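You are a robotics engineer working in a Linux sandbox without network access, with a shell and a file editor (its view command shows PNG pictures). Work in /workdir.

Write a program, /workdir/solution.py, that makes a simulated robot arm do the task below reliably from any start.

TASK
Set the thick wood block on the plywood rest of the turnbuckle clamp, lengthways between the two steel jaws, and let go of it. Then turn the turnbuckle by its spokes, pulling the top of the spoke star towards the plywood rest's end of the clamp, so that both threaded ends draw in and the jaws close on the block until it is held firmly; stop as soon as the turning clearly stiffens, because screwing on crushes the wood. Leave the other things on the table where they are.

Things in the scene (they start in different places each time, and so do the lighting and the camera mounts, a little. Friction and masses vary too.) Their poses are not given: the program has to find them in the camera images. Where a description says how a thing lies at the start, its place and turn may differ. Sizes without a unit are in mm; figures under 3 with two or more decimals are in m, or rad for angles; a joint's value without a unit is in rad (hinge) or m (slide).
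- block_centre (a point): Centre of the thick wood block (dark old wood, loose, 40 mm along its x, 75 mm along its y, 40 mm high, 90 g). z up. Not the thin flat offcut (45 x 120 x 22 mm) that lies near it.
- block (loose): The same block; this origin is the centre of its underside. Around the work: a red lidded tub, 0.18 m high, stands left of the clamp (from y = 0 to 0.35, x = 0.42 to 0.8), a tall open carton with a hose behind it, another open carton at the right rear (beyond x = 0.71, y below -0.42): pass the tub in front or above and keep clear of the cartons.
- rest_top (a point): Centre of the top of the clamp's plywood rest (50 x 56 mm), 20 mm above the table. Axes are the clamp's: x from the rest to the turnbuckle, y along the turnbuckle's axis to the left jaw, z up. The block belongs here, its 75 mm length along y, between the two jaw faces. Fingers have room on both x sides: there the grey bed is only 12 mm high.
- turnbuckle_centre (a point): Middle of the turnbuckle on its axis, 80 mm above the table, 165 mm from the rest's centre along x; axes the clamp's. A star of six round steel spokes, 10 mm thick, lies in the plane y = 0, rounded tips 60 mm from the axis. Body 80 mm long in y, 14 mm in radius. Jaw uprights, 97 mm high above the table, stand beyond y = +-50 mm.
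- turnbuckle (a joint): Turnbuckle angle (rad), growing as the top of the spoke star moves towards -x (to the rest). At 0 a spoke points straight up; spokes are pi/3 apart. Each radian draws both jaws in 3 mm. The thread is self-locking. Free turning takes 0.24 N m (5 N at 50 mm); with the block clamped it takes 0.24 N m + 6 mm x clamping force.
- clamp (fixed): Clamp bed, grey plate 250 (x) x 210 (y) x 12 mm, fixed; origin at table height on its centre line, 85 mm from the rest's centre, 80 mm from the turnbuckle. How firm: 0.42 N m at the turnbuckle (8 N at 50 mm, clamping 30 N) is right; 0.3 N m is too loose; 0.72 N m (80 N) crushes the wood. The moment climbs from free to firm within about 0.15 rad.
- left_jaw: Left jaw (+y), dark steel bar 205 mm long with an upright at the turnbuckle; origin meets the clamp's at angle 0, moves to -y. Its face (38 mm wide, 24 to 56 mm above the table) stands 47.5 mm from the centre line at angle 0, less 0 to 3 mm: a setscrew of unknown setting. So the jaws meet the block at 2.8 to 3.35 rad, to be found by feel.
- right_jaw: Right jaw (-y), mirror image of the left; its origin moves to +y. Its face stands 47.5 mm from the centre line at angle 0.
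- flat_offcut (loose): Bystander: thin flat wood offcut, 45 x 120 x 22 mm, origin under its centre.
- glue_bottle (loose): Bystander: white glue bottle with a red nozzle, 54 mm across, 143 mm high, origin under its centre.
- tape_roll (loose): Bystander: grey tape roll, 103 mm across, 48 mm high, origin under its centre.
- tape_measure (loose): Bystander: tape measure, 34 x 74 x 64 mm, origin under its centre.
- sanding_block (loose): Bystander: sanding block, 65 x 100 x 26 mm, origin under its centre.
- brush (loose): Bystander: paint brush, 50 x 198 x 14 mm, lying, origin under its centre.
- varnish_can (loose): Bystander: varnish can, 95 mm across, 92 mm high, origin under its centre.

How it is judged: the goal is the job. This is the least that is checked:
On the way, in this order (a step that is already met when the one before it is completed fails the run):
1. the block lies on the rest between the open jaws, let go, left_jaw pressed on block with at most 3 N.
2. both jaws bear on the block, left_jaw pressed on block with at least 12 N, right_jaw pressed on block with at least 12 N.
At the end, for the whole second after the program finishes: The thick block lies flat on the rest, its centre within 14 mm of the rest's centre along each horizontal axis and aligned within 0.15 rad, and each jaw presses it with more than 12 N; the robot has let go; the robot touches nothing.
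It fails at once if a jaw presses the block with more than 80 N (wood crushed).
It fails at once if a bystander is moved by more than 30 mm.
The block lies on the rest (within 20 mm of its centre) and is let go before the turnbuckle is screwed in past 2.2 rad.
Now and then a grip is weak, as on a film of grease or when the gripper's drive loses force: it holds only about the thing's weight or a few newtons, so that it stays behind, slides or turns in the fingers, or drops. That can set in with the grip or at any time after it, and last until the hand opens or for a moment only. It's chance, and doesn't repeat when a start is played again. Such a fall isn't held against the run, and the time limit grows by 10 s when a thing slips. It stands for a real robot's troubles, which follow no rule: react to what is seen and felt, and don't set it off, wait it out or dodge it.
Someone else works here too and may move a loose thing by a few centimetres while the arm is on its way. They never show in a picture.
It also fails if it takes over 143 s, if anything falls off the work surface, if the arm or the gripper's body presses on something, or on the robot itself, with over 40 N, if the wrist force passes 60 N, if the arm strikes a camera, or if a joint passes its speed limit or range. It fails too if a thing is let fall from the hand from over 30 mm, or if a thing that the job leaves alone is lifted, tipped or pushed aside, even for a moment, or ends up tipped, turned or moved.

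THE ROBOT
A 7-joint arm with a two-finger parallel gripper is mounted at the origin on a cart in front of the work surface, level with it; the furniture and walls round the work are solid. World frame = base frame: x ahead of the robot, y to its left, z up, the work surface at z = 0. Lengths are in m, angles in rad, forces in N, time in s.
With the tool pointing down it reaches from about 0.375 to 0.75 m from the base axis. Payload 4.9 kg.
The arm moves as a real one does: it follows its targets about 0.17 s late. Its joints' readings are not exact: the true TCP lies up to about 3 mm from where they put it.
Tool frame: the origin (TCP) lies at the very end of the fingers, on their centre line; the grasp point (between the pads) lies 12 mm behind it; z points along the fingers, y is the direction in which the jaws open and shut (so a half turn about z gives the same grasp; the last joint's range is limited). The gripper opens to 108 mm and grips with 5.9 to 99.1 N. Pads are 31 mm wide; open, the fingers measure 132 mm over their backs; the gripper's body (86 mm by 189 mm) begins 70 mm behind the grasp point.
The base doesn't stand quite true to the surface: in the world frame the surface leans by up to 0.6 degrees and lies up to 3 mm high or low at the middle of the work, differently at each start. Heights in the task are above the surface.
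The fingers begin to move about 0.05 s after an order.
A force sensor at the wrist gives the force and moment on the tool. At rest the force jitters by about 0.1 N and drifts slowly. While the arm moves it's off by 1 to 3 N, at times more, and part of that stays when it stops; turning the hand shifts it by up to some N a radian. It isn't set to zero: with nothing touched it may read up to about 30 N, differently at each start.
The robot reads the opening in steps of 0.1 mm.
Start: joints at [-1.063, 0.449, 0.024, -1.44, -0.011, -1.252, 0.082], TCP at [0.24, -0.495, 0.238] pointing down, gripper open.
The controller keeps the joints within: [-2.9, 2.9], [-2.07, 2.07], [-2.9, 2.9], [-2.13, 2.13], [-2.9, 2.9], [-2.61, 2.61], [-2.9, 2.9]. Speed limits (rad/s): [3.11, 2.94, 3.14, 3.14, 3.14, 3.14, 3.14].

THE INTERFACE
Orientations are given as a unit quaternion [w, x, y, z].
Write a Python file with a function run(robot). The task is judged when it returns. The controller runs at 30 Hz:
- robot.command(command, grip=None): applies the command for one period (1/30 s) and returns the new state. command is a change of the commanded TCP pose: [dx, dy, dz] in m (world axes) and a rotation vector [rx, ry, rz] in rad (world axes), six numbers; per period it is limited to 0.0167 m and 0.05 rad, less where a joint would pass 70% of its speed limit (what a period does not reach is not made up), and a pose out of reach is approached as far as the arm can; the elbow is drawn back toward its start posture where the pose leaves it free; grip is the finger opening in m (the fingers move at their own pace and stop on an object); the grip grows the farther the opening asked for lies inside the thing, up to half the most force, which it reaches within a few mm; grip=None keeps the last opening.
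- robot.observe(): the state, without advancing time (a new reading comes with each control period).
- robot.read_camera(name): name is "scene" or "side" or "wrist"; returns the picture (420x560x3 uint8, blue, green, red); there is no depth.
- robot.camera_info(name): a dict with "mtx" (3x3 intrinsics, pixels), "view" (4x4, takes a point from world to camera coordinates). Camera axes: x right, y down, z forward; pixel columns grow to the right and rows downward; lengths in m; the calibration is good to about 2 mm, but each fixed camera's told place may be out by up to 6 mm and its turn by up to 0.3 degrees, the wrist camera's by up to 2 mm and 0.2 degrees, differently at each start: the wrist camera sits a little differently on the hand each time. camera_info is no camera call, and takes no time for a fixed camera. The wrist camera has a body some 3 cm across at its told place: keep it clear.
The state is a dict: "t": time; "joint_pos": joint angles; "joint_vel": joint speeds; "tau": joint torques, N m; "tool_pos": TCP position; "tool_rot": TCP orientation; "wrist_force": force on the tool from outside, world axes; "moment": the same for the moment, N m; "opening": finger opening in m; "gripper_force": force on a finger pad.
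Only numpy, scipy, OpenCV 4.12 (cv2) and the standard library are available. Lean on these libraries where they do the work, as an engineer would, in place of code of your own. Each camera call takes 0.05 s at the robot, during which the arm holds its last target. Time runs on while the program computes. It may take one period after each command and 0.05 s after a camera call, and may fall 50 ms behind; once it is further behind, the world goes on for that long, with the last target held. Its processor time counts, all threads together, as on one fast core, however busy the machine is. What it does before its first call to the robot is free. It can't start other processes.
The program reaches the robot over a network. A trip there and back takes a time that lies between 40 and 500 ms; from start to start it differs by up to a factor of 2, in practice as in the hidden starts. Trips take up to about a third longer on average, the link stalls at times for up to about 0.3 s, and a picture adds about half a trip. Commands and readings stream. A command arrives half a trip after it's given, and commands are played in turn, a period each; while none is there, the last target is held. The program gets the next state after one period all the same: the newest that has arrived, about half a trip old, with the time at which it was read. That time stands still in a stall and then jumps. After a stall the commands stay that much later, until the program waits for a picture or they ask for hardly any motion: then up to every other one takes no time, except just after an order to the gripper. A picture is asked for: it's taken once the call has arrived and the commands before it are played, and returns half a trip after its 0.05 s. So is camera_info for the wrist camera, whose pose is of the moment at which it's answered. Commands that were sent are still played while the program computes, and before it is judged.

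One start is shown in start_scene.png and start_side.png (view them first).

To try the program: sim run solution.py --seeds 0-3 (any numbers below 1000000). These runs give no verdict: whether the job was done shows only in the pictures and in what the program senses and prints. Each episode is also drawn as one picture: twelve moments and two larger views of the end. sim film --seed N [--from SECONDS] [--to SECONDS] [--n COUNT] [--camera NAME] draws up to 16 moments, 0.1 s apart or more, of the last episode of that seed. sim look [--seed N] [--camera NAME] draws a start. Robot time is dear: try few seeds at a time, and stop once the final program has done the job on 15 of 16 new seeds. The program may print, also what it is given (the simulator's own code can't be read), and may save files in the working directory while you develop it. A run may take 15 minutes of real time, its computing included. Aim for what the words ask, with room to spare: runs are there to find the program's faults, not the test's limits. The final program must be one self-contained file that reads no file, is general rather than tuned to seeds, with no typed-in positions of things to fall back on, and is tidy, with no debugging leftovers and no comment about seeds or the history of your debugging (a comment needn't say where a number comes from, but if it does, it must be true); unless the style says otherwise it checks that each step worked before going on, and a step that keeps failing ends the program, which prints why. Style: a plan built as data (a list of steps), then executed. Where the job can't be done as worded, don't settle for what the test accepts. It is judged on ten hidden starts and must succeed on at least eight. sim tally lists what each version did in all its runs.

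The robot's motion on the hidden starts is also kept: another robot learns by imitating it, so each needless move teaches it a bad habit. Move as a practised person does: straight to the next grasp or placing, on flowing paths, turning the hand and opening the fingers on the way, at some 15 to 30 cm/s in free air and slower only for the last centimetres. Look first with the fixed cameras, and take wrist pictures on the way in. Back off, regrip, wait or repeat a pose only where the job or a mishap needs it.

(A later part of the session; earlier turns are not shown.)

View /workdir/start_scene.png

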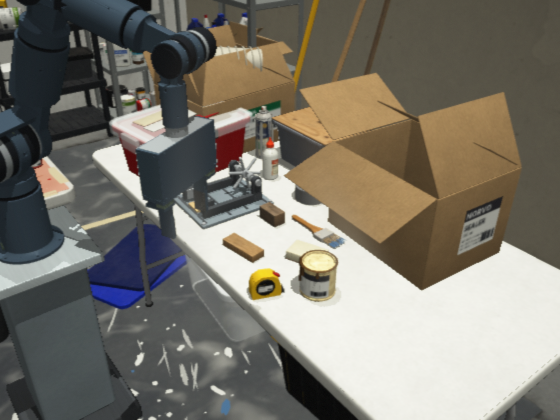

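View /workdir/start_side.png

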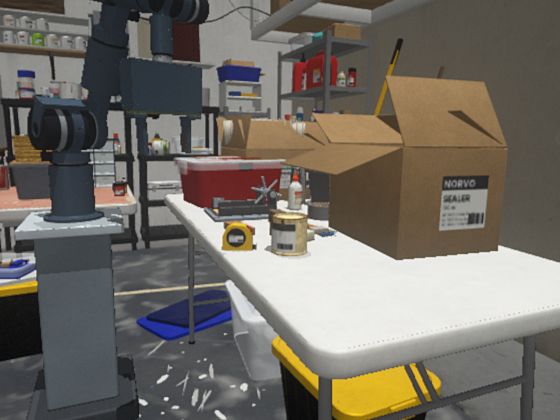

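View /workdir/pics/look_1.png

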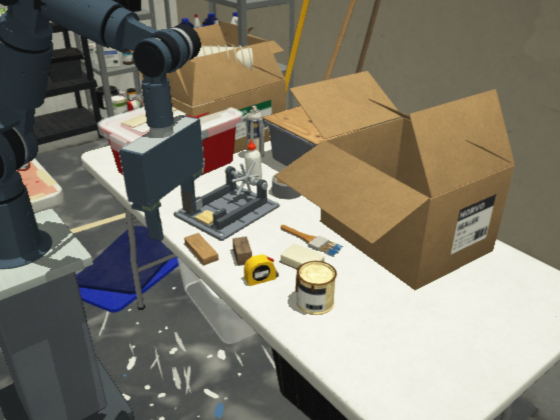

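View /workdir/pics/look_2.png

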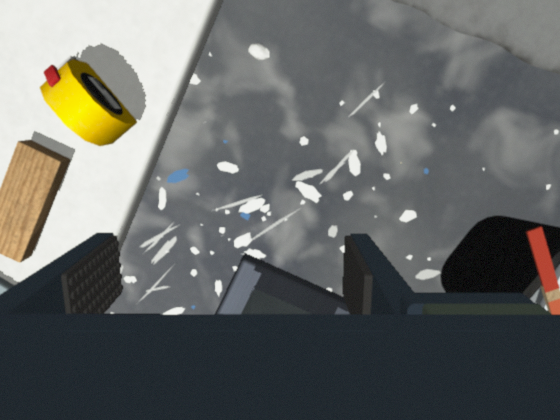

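```bash
cd /workdir; mkdir -p data; cat > probe0.py <<'E'
import numpy as np, cv2, pickle, time, os
def run(robot):
    s=robot.observe()
    d={'s':s}
    for c in ['scene','side','wrist']:
        d[c]=robot.read_camera(c); d[c+'_i']=robot.camera_info(c)
        print(c, robot.observe()['t'])
    n=len([f for f in os.listdir('/workdir/data') if f.startswith('p0_')])
    pickle.dump(d,open('/workdir/data/p0_%d.pkl'%n,'wb'))
    np.set_printoptions(precision=4,suppress=True)
    print(s)
    for c in ['scene','side','wrist']:
        V=np.array(d[c+'_i']['view']); print(c,d[c+'_i']['mtx'],np.linalg.inv(V))
E
sim run probe0.py --seeds 0; ls data
```

```text
seed 0: ran (2.95 s)
  peaks (forces smoothed over 0.04 s; joint_speed as a share of its limit): {'wrist_N': 0.03, 'joint_speed': 0.0}
  printed:
    scene 0.3083
    side 0.7917
    wrist 1.4917
    {'t': 0.0, 'joint_pos': array([-1.0628,  0.4493,  0.0244, -1.4406, -0.0111, -1.2524,  0.0816]), 'joint_vel': array([-0.0012, -0.0006, -0.0009, -0.0003,  0.0005,  0.0023, -0.0001]), 'tau': array([ -0.1864, -43.6631,  -2.0636,  14.8879,  -0.8724,   0.0391,
             0.0448]), 'tool_pos': array([ 0.2401, -0.4946,  0.2383]), 'tool_rot': array([-0.0002,  0.8475, -0.5308, -0.0002]), 'wrist_force': array([  6.0483,  11.5438, -19.3307]), 'moment': array([ 0.3634, -0.0236,  0.0971]), 'gripper_force': 0.0, 'opening': 0.107545}
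    scene [[544.8838   0.     274.9036]
     [  0.     544.8838 206.6007]
     [  0.       0.       1.    ]] [[ 0.7854 -0.338   0.5185 -0.2013]
     [-0.6181 -0.3849  0.6854 -1.4239]
     [-0.0321 -0.8588 -0.5113  0.8575]
     [ 0.      0.      0.      1.    ]]
    side [[424.9438   0.     281.8178]
     [  0.     424.9438 203.9124]
     [  0.       0.       1.    ]] [[ 0.9228 -0.0763  0.3777  0.1017]
     [-0.3844 -0.1175  0.9156 -1.58  ]
     [-0.0255 -0.9901 -0.1378  0.2625]
     [ 0.      0.      0.      1.    ]]
    wrist [[415.0895   0.     278.8874]
     [  0.     415.0895 206.9764]
     [  0.       0.       1.    ]] [[-0.8989 -0.425  -0.1063  0.2513]
     [-0.4381  0.8729  0.2149 -0.5711]
     [ 0.0015  0.2397 -0.9708  0.4268]
     [ 0.      0.      0.      1.    ]]
1 run
p0_0.pkl
```

```bash
cd /workdir; cat > t1.py <<'E'
import numpy as np, cv2, pickle
d=pickle.load(open('data/p0_0.pkl','rb'))
def bp(i,u,v,z):
    K=np.array(i['mtx']);T=np.linalg.inv(np.array(i['view']))
    r=T[:3,:3]@np.linalg.solve(K,[u,v,1]);return T[:3,3]+r*(z-T[2,3])/r[2]
im=d['scene']
# rectified top view
i=d['scene_i'];K=np.array(i['mtx']);V=np.array(i['view'])
xs,ys=np.meshgrid(np.arange(0.2,1.1,0.001),np.arange(0.2,-0.8,-0.001))
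P=np.stack([xs,ys,0*xs,0*xs+1],-1)@V[:3].T@K.T
top=cv2.remap(im,(P[...,0]/P[...,2]).astype('f4'),(P[...,1]/P[...,2]).astype('f4'),cv2.INTER_CUBIC)
for k in range(0,1000,100):
    cv2.line(top,(k,0),(k,1000),(0,255,0),1);cv2.line(top,(0,k),(1000,k),(0,255,0),1)
    cv2.putText(top,'%.1f'%(0.2+k/1000),(k,12),0,.4,(0,0,255));cv2.putText(top,'%.1f'%(0.2-k/1000),(0,k),0,.4,(0,0,255))
cv2.imwrite('pics/a.png',top)
cv2.imwrite('pics/b.png',np.vstack([cv2.resize(im[130:310,150:370],None,fx=4,fy=4,interpolation=cv2.INTER_CUBIC),cv2.resize(d['side'][150:270,150:370],None,fx=4,fy=4,interpolation=cv2.INTER_CUBIC)]))
E
python3 t1.py
```

View /workdir/pics/a.png

View /workdir/pics/b.png

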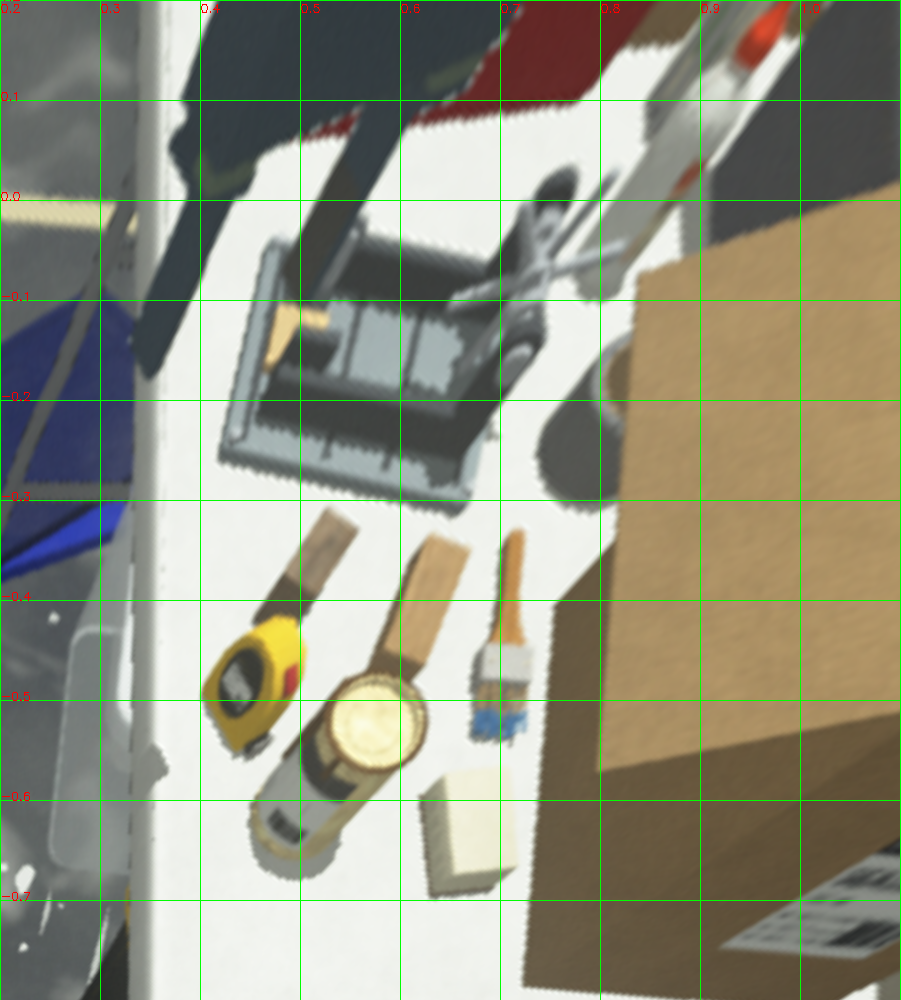

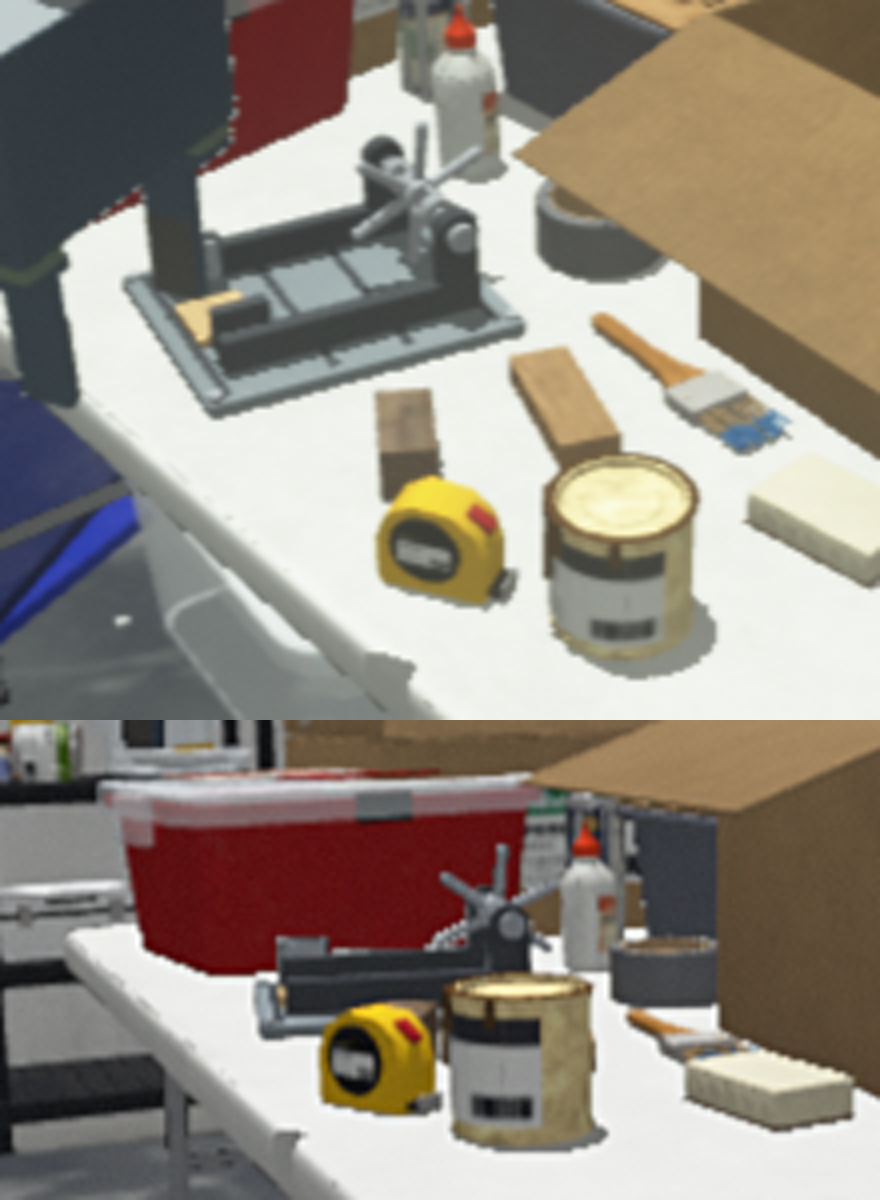

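```bash
cd /workdir; cat > t2.py <<'E'
import numpy as np, cv2, pickle
d=pickle.load(open('data/p0_0.pkl','rb'))
P=[np.array(d[c+'_i']['mtx'])@np.array(d[c+'_i']['view'])[:3] for c in ['scene','side']]
def tri(a,b):
    X=cv2.triangulatePoints(P[0],P[1],np.array(a,float),np.array(b,float));X=X[:3,0]/X[3,0];return X.round(3),[(p@np.r_[X,1])[:2]/(p@np.r_[X,1])[2] for p in P]
print(tri((150+515/4,130+155/4),(150+530/4,150+60/4)))
print(tri((150+422/4,130+125/4),(150+503/4,150+125/4)))
print(tri((150+460/4,130+8/4),(150+586/4,150+105/4)))
cv2.imwrite('pics/a.png',cv2.resize(np.vstack([d['scene'][40:340],d['side'][40:340]]),None,fx=2,fy=2))
E
python3 t2.py; for s in $(seq 3 18); do sim look --seed $s >/dev/null; done; python3 -c "
import cv2,numpy as np
I=[cv2.resize(cv2.imread('pics/look_%d.png'%s)[120:330,140:400],None,fx=1.7,fy=1.7,interpolation=cv2.INTER_CUBIC) for s in range(3,19)]
cv2.imwrite('pics/b.png',np.vstack([np.hstack(I[k:k+4]) for k in range(0,16,4)]))"
```

View /workdir/pics/a.png

View /workdir/pics/b.png

```text
(array([ 0.594, -0.396,  0.202]), [array([278.9690426 , 168.59523001]), array([282.16505035, 165.20034301])])
(array([ 0.647, -0.213,  0.139]), [array([255.18375883, 161.48490931]), array([276.22926086, 180.95716676])])
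(array([ 0.799, -0.059,  0.141]), [array([264.35990695, 132.4533438 ]), array([297.43772619, 175.67877606])])
```

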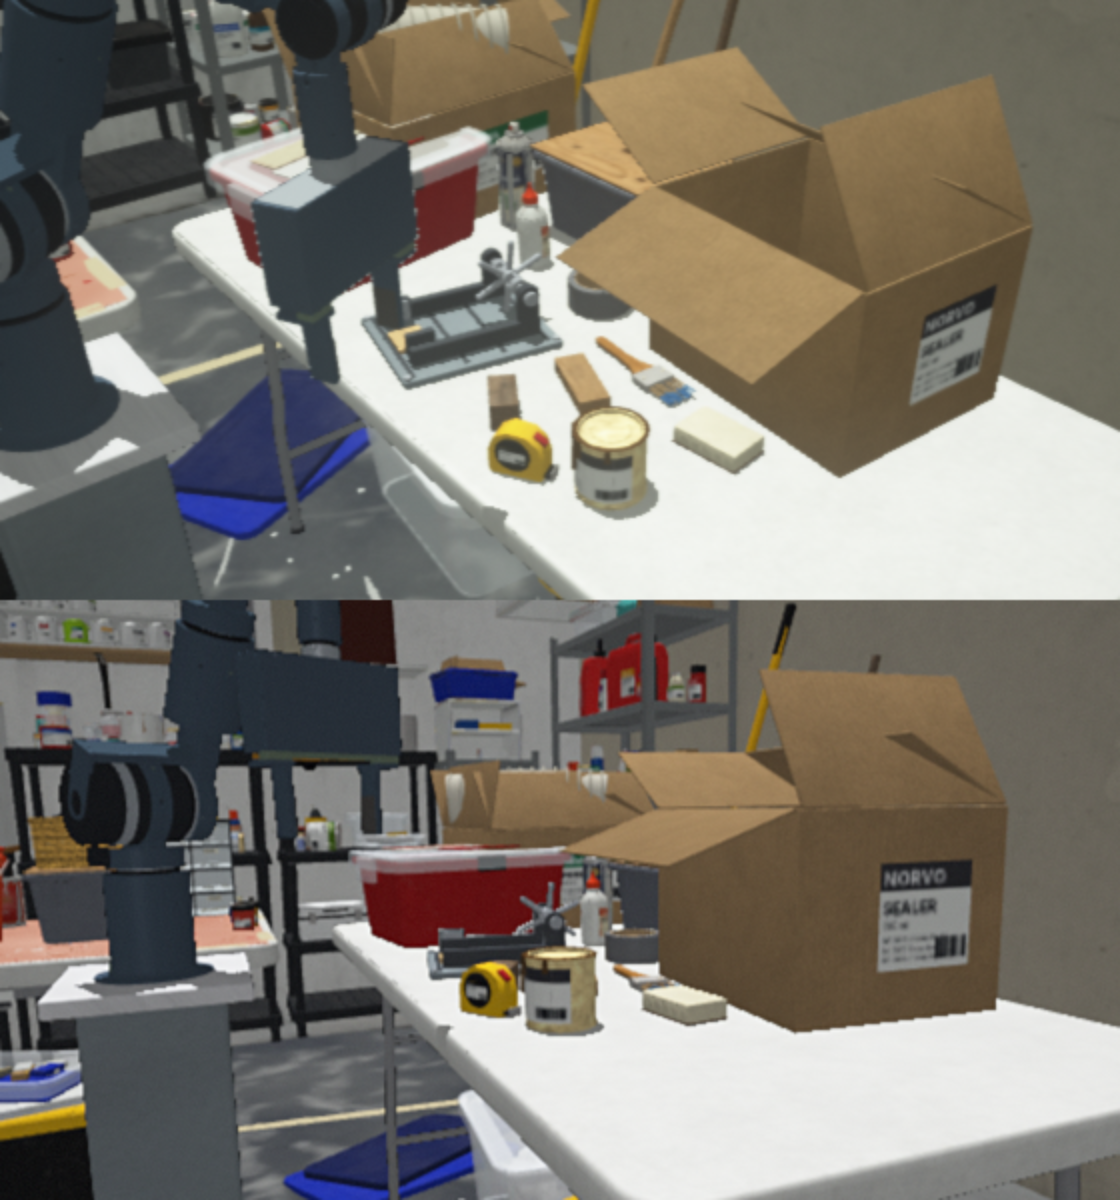

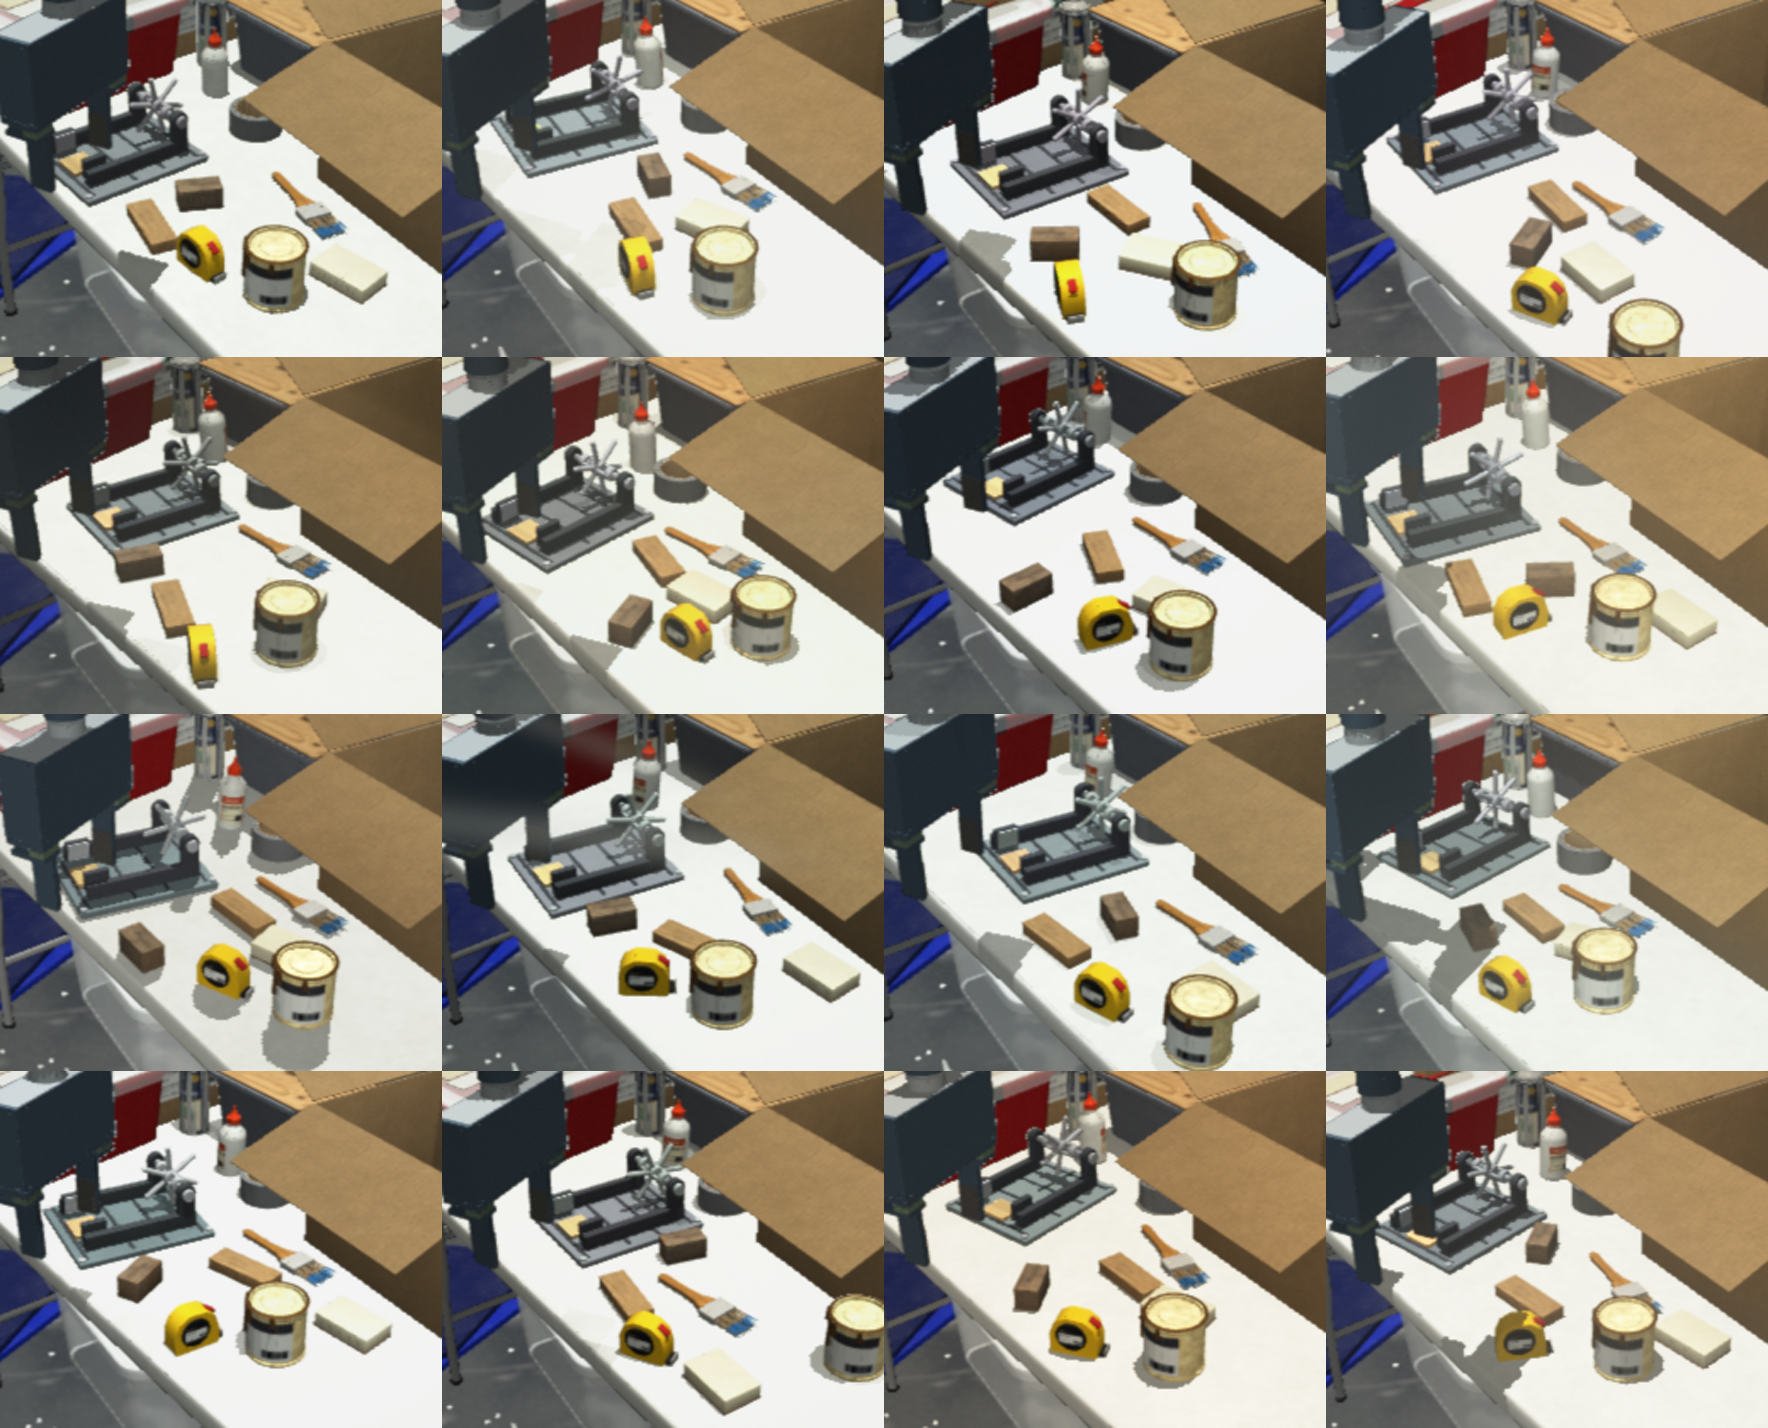

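```bash
cd /workdir; cat > probe1.py <<'E'
import numpy as np, cv2, pickle, time, os
from scipy.spatial.transform import Rotation as R
def rot(s): return R.from_quat(s['tool_rot'],scalar_first=True)
def run(robot):
    s=robot.observe(); log=[]; pics=[]
    d={'s':s}
    for c in ['scene','side','wrist']:
        d[c]=robot.read_camera(c); d[c+'_i']=robot.camera_info(c)
    st={'p':np.array(s['tool_pos']),'R':rot(s)}
    def go(p,yaw,T,grip=None):
        p0=st['p'].copy();R1=R.from_euler('z',yaw)*R.from_euler('x',np.pi);rv=(R1*st['R'].inv()).as_rotvec()
        n=int(T*30);u=np.linspace(0,1,n+1);u=u**3*(10-15*u+6*u*u)
        for k in range(n):
            du=u[k+1]-u[k];st['p']=st['p']+(np.array(p)-p0)*du
            log.append((st['p'].copy(),robot.command(np.r_[(np.array(p)-p0)*du,rv*du],grip)))
        st['R']=R1
        for k in range(6): log.append((st['p'].copy(),robot.command(np.zeros(6))))
        im=robot.read_camera('wrist');s1=robot.observe();i=robot.camera_info('wrist');pics.append((im,i,s1,robot.observe()))
    go([0.45,-0.38,0.23],-np.pi/2,1.4)
    go([0.48,-0.17,0.13],-np.pi/2,1.6,0.07)
    go([0.66,-0.17,0.175],-np.pi/2,1.4,0.0)
    d['log']=log;d['pics']=pics
    n=len([f for f in os.listdir('/workdir/data') if f.startswith('p1_')])
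    pickle.dump(d,open('/workdir/data/p1_%d_%d.pkl'%(n,os.getpid()),'wb'))
    print(n,os.getpid(),log[0][1]['t'])
E
sim run probe1.py --seeds 3-8; ls data pics
```

```text
seed 3: ran (11.05 s)
  peaks (forces smoothed over 0.04 s; joint_speed as a share of its limit): {'wrist_N': 1.19, 'joint_speed': 0.35}; upsets: ['block was moved 25 mm at 3.1 s']
  printed:
    0 1157 1.8583
seed 4: ran (11.56 s)
  peaks (forces smoothed over 0.04 s; joint_speed as a share of its limit): {'wrist_N': 0.94, 'joint_speed': 0.35}
  printed:
    3 1155 1.975
seed 5: ran (11.26 s)
  peaks (forces smoothed over 0.04 s; joint_speed as a share of its limit): {'wrist_N': 0.97, 'joint_speed': 0.36}
  printed:
    1 1153 1.9833
seed 6: ran (11.35 s)
  peaks (forces smoothed over 0.04 s; joint_speed as a share of its limit): {'wrist_N': 1.24, 'joint_speed': 0.35}
  printed:
    2 1159 1.975
seed 7: ran (10.67 s)
  peaks (forces smoothed over 0.04 s; joint_speed as a share of its limit): {'wrist_N': 0.95, 'joint_speed': 0.35}
  printed:
    4 1186 1.7083
seed 8: ran (10.78 s)
  peaks (forces smoothed over 0.04 s; joint_speed as a share of its limit): {'wrist_N': 1.6, 'joint_speed': 0.35}
  printed:
    5 1189 1.7917
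seed 3 drawn, picture: /workdir/pics/film_7_3.png
seed 4 drawn, picture: /workdir/pics/film_7_4.png
seed 5 drawn, picture: /workdir/pics/film_7_5.png
seed 6 drawn, picture: /workdir/pics/film_7_6.png
seed 7 drawn, picture: /workdir/pics/film_7_7.png
seed 8 drawn, picture: /workdir/pics/film_7_8.png
6 run
data:
p0_0.pkl
p1_0_1157.pkl
p1_1_1153.pkl
p1_2_1159.pkl
p1_3_1155.pkl
p1_4_1186.pkl
p1_5_1189.pkl

pics:
a.png
b.png
film_7_3.png
film_7_4.png
film_7_5.png
film_7_6.png
film_7_7.png
film_7_8.png
look_1.png
look_10.png
look_11.png
look_12.png
look_13.png
look_14.png
look_15.png
look_16.png
look_17.png
look_18.png
look_2.png
look_3.png
look_4.png
look_5.png
look_6.png
look_7.png
look_8.png
look_9.png
```

```bash
cd /workdir; cat > t3.py <<'E'
import numpy as np, cv2, pickle,glob
from scipy.spatial.transform import Rotation as R
np.set_printoptions(precision=4,suppress=True,linewidth=150)
D=[pickle.load(open(f,'rb')) for f in sorted(glob.glob('data/p1_*'))]
cv2.imwrite('pics/a.png',np.vstack([np.hstack([p[0] for p in d['pics']]) for d in D[:4]]))
def T(s):
    M=np.eye(4);M[:3,:3]=R.from_quat(s['tool_rot'],scalar_first=True).as_matrix();M[:3,3]=s['tool_pos'];return M
for d in D[:3]:
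    for i,s in [(d['wrist_i'],d['s'])]+[(p[1],p[3]) for p in d['pics']]:
        H=np.linalg.inv(np.array(i['view'])@T(s));print(H[:3,3],R.from_matrix(H[:3,:3]).as_rotvec(),s['tool_pos'],s['t'])
    for p in d['pics']: print(p[2]['t'],p[2]['tool_pos'],p[2]['wrist_force'],p[2]['moment'],p[2]['opening'],p[2]['gripper_force'])
for c,s in D[0]['log'][::2]: print('%.3f'%s['t'],c,s['tool_pos'],s['wrist_force'].round(1),s['moment'].round(2),s['opening'])
E
python3 t3.py; python3 -c "import matplotlib"
```

View /workdir/pics/a.png

View /workdir/pics/film_7_3.png

```text
[ 0.0736  0.0232 -0.1885] [-0.191  -0.1883  1.561 ] [ 0.2401 -0.4946  0.2383] 0.0
[ 0.0736  0.0232 -0.1885] [-0.191  -0.1883  1.561 ] [ 0.45   -0.3803  0.2302] 4.3667
[ 0.0736  0.0232 -0.1885] [-0.191  -0.1883  1.561 ] [ 0.48   -0.1702  0.1302] 7.1167
[ 0.0736  0.0232 -0.1885] [-0.191  -0.1883  1.5609] [ 0.6601 -0.1701  0.1755] 9.5833
4.0583 [ 0.4499 -0.3803  0.2304] [ 5.2273 -0.1557  0.2057] [ 0.0106 -0.0422  0.0409] 0.107545 0.0
6.7583 [ 0.48   -0.1707  0.1303] [5.5606 0.0913 0.672 ] [-0.0075 -0.0545  0.0514] 0.070007 0.0
9.25 [ 0.6599 -0.1698  0.1753] [ 5.1159 -0.1189  0.2769] [-0.01   -0.057   0.0461] 0.000411 0.0
[ 0.0736  0.0232 -0.1885] [-0.191  -0.1883  1.561 ] [ 0.24   -0.4946  0.238 ] 0.0
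[ 0.0736  0.0232 -0.1885] [-0.191  -0.1883  1.5609] [ 0.45   -0.3803  0.2305] 4.5417
[ 0.0736  0.0232 -0.1885] [-0.191  -0.1883  1.561 ] [ 0.4801 -0.1703  0.1305] 7.2833
[ 0.0736  0.0232 -0.1885] [-0.191  -0.1883  1.561 ] [ 0.6601 -0.1702  0.1758] 9.8
4.1667 [ 0.4499 -0.3803  0.2307] [  2.6795 -14.0179  -2.3827] [-0.9152 -0.0775 -0.5438] 0.107545 0.0
6.9083 [ 0.4799 -0.1707  0.1306] [  3.1803 -14.0736  -2.7927] [-0.9278 -0.0878 -0.5406] 0.070007 0.0
9.4583 [ 0.66   -0.1698  0.1756] [  2.9589 -13.5829  -2.3356] [-0.8927 -0.1051 -0.5305] 0.000411 0.0
[ 0.0736  0.0232 -0.1885] [-0.191  -0.1883  1.561 ] [ 0.2401 -0.4947  0.2381] 0.0
[ 0.0736  0.0232 -0.1885] [-0.191  -0.1883  1.5609] [ 0.4499 -0.3802  0.2304] 4.525
[ 0.0736  0.0232 -0.1885] [-0.191  -0.1883  1.561 ] [ 0.48   -0.1701  0.1304] 7.3
[ 0.0736  0.0232 -0.1885] [-0.191  -0.1883  1.561 ] [ 0.66   -0.1701  0.1757] 9.8583
4.1667 [ 0.4499 -0.3802  0.2306] [-6.083  15.3882  1.4883] [ 0.4829  0.2216 -0.2918] 0.107545 0.0
6.9583 [ 0.4799 -0.1705  0.1305] [-5.8289 15.3238  1.8132] [ 0.4916  0.2416 -0.2879] 0.070007 0.0
9.4333 [ 0.6598 -0.1696  0.1754] [-5.8414 14.6928  1.5326] [ 0.4745  0.2246 -0.2806] 0.000411 0.0
1.858 [ 0.2401 -0.4946  0.2383] [ 0.2401 -0.4946  0.2383] [ 5.4 -0.   0.6] [-0.01 -0.07  0.05] 0.107545
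1.925 [ 0.2408 -0.4942  0.2383] [ 0.2401 -0.4946  0.2383] [ 5.4 -0.   0.5] [ 0.   -0.06  0.04] 0.107545
1.992 [ 0.243  -0.493   0.2382] [ 0.2401 -0.4946  0.2383] [5.4 0.  0.6] [-0.02 -0.07  0.05] 0.107545
2.050 [ 0.2475 -0.4905  0.238 ] [ 0.2401 -0.4946  0.2383] [5.5 0.  0.7] [-0.   -0.07  0.05] 0.107545
2.092 [ 0.2547 -0.4867  0.2377] [ 0.2401 -0.4946  0.2383] [ 5.5 -0.1  0.6] [-0.01 -0.06  0.05] 0.107545
2.158 [ 0.2645 -0.4813  0.2373] [ 0.2401 -0.4946  0.2383] [5.4 0.  0.5] [-0.   -0.07  0.05] 0.107545
2.250 [ 0.277  -0.4745  0.2368] [ 0.2401 -0.4946  0.2383] [ 5.4 -0.   0.5] [-0.   -0.07  0.04] 0.107545
2.317 [ 0.2918 -0.4664  0.2363] [ 0.2401 -0.4946  0.2383] [ 5.3 -0.2  0.5] [-0.01 -0.05  0.03] 0.107545
2.383 [ 0.3084 -0.4573  0.2356] [ 0.2406 -0.4944  0.2383] [ 4.7 -0.1  0.8] [-0.04 -0.03  0.05] 0.107545
2.458 [ 0.3264 -0.4475  0.2349] [ 0.2428 -0.4933  0.2384] [ 4.5 -0.5  0.8] [-0.04 -0.    0.04] 0.107545
2.508 [ 0.345  -0.4373  0.2342] [ 0.2456 -0.4919  0.2384] [ 4.1 -1.   0.2] [-0.05 -0.01  0.03] 0.107545
2.575 [ 0.3637 -0.4271  0.2334] [ 0.2513 -0.4889  0.2382] [ 4.2 -0.8 -0.4] [-0.04  0.01  0.04] 0.107545
2.642 [ 0.3816 -0.4173  0.2327] [ 0.2595 -0.4844  0.238 ] [ 6.4  0.6 -1.4] [-0.04 -0.02  0.04] 0.107545
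2.708 [ 0.3983 -0.4082  0.232 ] [ 0.269  -0.4794  0.2379] [ 6.  -0.1 -0.5] [ 0.02 -0.11  0.04] 0.107545
2.767 [ 0.4131 -0.4002  0.2315] [ 0.2764 -0.4752  0.2379] [ 5.  -1.2  0.1] [-0.05 -0.    0.05] 0.107545
2.808 [ 0.4256 -0.3933  0.231 ] [ 0.2826 -0.4716  0.2376] [ 4.3 -0.9  0. ] [-0.06  0.04  0.06] 0.107545
2.875 [ 0.4354 -0.388   0.2306] [ 0.2955 -0.4644  0.2371] [ 4.3 -1.7 -0.6] [-0.05  0.04  0.05] 0.107545
2.942 [ 0.4425 -0.3841  0.2303] [ 0.3116 -0.4559  0.2366] [ 3.8 -0.9 -1. ] [-0.01 -0.    0.04] 0.107545
3.042 [ 0.4471 -0.3816  0.2301] [ 0.3389 -0.4416  0.2356] [ 4.2 -1.7  0.1] [-0.03 -0.05  0.04] 0.107545
3.092 [ 0.4493 -0.3804  0.23  ] [ 0.3528 -0.434   0.2351] [ 2.2 -0.9 -0.4] [-0.   -0.08  0.05] 0.107545
3.175 [ 0.45 -0.38  0.23] [ 0.3754 -0.4215  0.2341] [ 5.3  1.6 -0.8] [ 0.02 -0.11  0.04] 0.107545
3.258 [ 0.45 -0.38  0.23] [ 0.3962 -0.41    0.2332] [6.8 0.1 0.1] [ 0.03 -0.12  0.05] 0.107545
3.325 [ 0.45 -0.38  0.23] [ 0.4108 -0.4018  0.2325] [ 6.3 -0.8  1. ] [ 0.03 -0.11  0.03] 0.107545
3.375 [ 0.45 -0.38  0.23] [ 0.4204 -0.3964  0.232 ] [ 5.5 -0.2 -0. ] [ 0.03 -0.14  0.03] 0.107545
4.417 [ 0.45 -0.38  0.23] [ 0.45   -0.3803  0.2302] [ 5.1 -0.1  0.3] [-0.01 -0.06  0.06] 0.107545
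4.483 [ 0.4501 -0.3795  0.2298] [ 0.45   -0.3803  0.2301] [ 5.1 -0.   0.3] [-0.02 -0.06  0.04] 0.107545
4.542 [ 0.4503 -0.378   0.229 ] [ 0.45   -0.3803  0.2302] [5.  0.  0.3] [-0.01 -0.06  0.04] 0.107545
4.608 [ 0.4507 -0.3748  0.2275] [ 0.45   -0.3803  0.2301] [ 5.1 -0.1  0.4] [-0.01 -0.05  0.05] 0.107545
4.675 [ 0.4515 -0.3698  0.2251] [ 0.45   -0.3802  0.2302] [ 4.9 -0.1  0.4] [-0.   -0.06  0.04] 0.107545
4.742 [ 0.4525 -0.3626  0.2217] [ 0.45   -0.3802  0.2302] [ 5.1 -0.1  0.4] [ 0.   -0.06  0.04] 0.107545
4.817 [ 0.4538 -0.3534  0.2173] [ 0.45   -0.3803  0.2302] [ 5.  -0.   0.4] [ 0.   -0.05  0.04] 0.106586
4.883 [ 0.4554 -0.3422  0.212 ] [ 0.45   -0.3802  0.2301] [ 4.9 -0.   0.4] [-0.02 -0.05  0.04] 0.100284
4.950 [ 0.4573 -0.3292  0.2058] [ 0.4501 -0.3801  0.2301] [ 4.7 -0.2  0.6] [-0.02 -0.06  0.04] 0.09220099999999999
5.000 [ 0.4593 -0.3148  0.199 ] [ 0.4501 -0.3796  0.2295] [ 5.  -0.7  0.1] [-0.05 -0.05  0.04] 0.08562499999999999
5.083 [ 0.4615 -0.2994  0.1916] [ 0.4503 -0.3771  0.2276] [ 5.9 -1.4  0.6] [-0.06 -0.05  0.05] 0.07493899999999999
5.150 [ 0.4638 -0.2832  0.1839] [ 0.4509 -0.373   0.2256] [ 5.5 -1.   0.6] [-0.07 -0.05  0.04] 0.07124
5.183 [ 0.4662 -0.2668  0.1761] [ 0.4514 -0.3702  0.2244] [ 5.2 -1.4  0.4] [-0.07 -0.07  0.04] 0.07055499999999999
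5.258 [ 0.4685 -0.2506  0.1684] [ 0.4526 -0.3624  0.2209] [ 6.3 -1.9  0.6] [-0.08 -0.06  0.05] 0.070144
5.325 [ 0.4707 -0.2352  0.161 ] [ 0.454  -0.3532  0.2168] [ 5.8 -1.7  0.7] [-0.08 -0.05  0.03] 0.070007
5.392 [ 0.4727 -0.2208  0.1542] [ 0.4556 -0.3423  0.2118] [ 5.7 -0.7  1.3] [-0.05 -0.06  0.05] 0.070007
5.458 [ 0.4746 -0.2078  0.148 ] [ 0.4575 -0.3297  0.2059] [ 5.3 -0.3  0.7] [-0.05 -0.06  0.04] 0.070007
5.525 [ 0.4762 -0.1966  0.1427] [ 0.4596 -0.3155  0.1993] [ 5.1 -0.3  0.1] [-0.06 -0.05  0.04] 0.070007
5.583 [ 0.4775 -0.1874  0.1383] [ 0.4616 -0.3023  0.193 ] [ 5.8 -0.7  0.2] [-0.04 -0.06  0.04] 0.070007
5.667 [ 0.4785 -0.1802  0.1349] [ 0.4645 -0.2824  0.1837] [ 5.3 -0.3  1.1] [-0.02 -0.05  0.05] 0.070007
5.725 [ 0.4793 -0.1752  0.1325] [ 0.4666 -0.2682  0.1771] [4.3 0.1 2.3] [-0.   -0.06  0.03] 0.070007
5.742 [ 0.4797 -0.172   0.131 ] [ 0.4672 -0.2642  0.1752] [4.9 0.7 0.9] [-0.01 -0.05  0.04] 0.070007
5.808 [ 0.4799 -0.1705  0.1302] [ 0.4694 -0.2482  0.1677] [5.3 0.1 0.2] [ 0.02 -0.06  0.04] 0.070007
5.917 [ 0.48 -0.17  0.13] [ 0.4728 -0.224   0.1563] [ 3.6  1.  -0. ] [ 0.03 -0.06  0.03] 0.070007
5.983 [ 0.48 -0.17  0.13] [ 0.4746 -0.2108  0.1503] [5.  0.6 0.2] [ 0.04 -0.06  0.04] 0.070007
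6.075 [ 0.48 -0.17  0.13] [ 0.4769 -0.1955  0.1435] [ 5.7 -0.1  0.1] [ 0.06 -0.07  0.04] 0.070007
6.150 [ 0.48 -0.17  0.13] [ 0.4782 -0.1857  0.139 ] [ 5.2 -0.2 -0. ] [ 0.07 -0.07  0.04] 0.070007
7.150 [ 0.48 -0.17  0.13] [ 0.48   -0.1702  0.1302] [ 5.3 -0.3  0.5] [-0.01 -0.06  0.04] 0.070007
7.200 [ 0.4806 -0.17    0.1301] [ 0.48   -0.1702  0.1302] [ 5.2 -0.3  0.6] [-0.02 -0.06  0.05] 0.070007
7.267 [ 0.4825 -0.17    0.1306] [ 0.48   -0.1702  0.1301] [ 5.3 -0.3  0.5] [-0.   -0.05  0.05] 0.070007
7.317 [ 0.4864 -0.17    0.1316] [ 0.48   -0.1702  0.1301] [ 5.2 -0.3  0.5] [-0.   -0.06  0.04] 0.070007
7.417 [ 0.4925 -0.17    0.1331] [ 0.48   -0.1702  0.1301] [ 5.2 -0.2  0.5] [-0.02 -0.06  0.05] 0.070007
7.442 [ 0.501  -0.17    0.1352] [ 0.48   -0.1702  0.1302] [ 5.2 -0.3  0.5] [-0.02 -0.06  0.05] 0.070007
7.508 [ 0.5117 -0.17    0.1379] [ 0.48   -0.1702  0.1301] [ 5.2 -0.4  0.4] [-0.02 -0.04  0.04] 0.06987
7.575 [ 0.5243 -0.17    0.1411] [ 0.48   -0.1702  0.1301] [ 5.3 -0.3  0.6] [-0.01 -0.05  0.03] 0.064664
7.667 [ 0.5386 -0.17    0.1447] [ 0.48   -0.1701  0.13  ] [ 5.1 -0.4  0.7] [-0.02 -0.05  0.05] 0.053567
7.725 [ 0.554  -0.17    0.1485] [ 0.4804 -0.1701  0.13  ] [ 5.  -0.6  0.4] [-0.02 -0.02  0.04] 0.046032
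7.792 [ 0.57   -0.17    0.1525] [ 0.4819 -0.1702  0.1306] [ 4.4 -0.6  0.3] [0.   0.   0.04] 0.037264
7.858 [ 0.586  -0.17    0.1565] [ 0.4852 -0.1705  0.1317] [ 4.2 -1.1  0.2] [-0.02 -0.    0.05] 0.028496
7.942 [ 0.6014 -0.17    0.1603] [ 0.4924 -0.1705  0.1336] [4.3 0.1 0.6] [-0.02  0.01  0.04] 0.017398999999999998
8.008 [ 0.6157 -0.17    0.1639] [ 0.5007 -0.1704  0.1357] [ 4.8 -0.4  0.4] [-0.02 -0.    0.06] 0.008631
8.058 [ 0.6283 -0.17    0.1671] [ 0.5081 -0.1704  0.1375] [ 5.  -0.6  0. ] [-0.03  0.01  0.04] 0.0031509999999999997
8.150 [ 0.639  -0.17    0.1698] [ 0.5246 -0.1704  0.1416] [ 4.8 -0.4  0.6] [0.01 0.   0.05] 0.000548
8.208 [ 0.6475 -0.17    0.1719] [ 0.5367 -0.1704  0.1446] [ 3.5 -0.7 -0.7] [-0.01 -0.02  0.04] 0.000411
8.267 [ 0.6536 -0.17    0.1734] [ 0.5497 -0.1704  0.1478] [4.1 0.4 1.3] [-0.01 -0.04  0.05] 0.000411
8.342 [ 0.6575 -0.17    0.1744] [ 0.5673 -0.1703  0.152 ] [ 5.2 -1.1  1. ] [-0.01 -0.05  0.04] 0.000411
8.392 [ 0.6594 -0.17    0.1749] [ 0.5791 -0.1703  0.1548] [ 4.3 -1.8  1.6] [-0.02 -0.07  0.04] 0.000411
8.450 [ 0.66  -0.17   0.175] [ 0.5926 -0.1702  0.158 ] [ 5.8 -0.6  0.6] [-0.01 -0.08  0.04] 0.000411
8.492 [ 0.66  -0.17   0.175] [ 0.6019 -0.1701  0.1602] [ 6.1 -0.9  0.2] [-0.01 -0.09  0.05] 0.000411
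8.550 [ 0.66  -0.17   0.175] [ 0.6142 -0.17    0.1631] [ 6.6 -0.2  0.1] [-0.01 -0.1   0.05] 0.000411
8.683 [ 0.66  -0.17   0.175] [ 0.6373 -0.1698  0.1683] [ 6.4 -0.4  1. ] [-0.01 -0.13  0.05] 0.000411
Traceback (most recent call last):
  File "<string>", line 1, in <module>
    import matplotlib
ModuleNotFoundError: No module named 'matplotlib'
```

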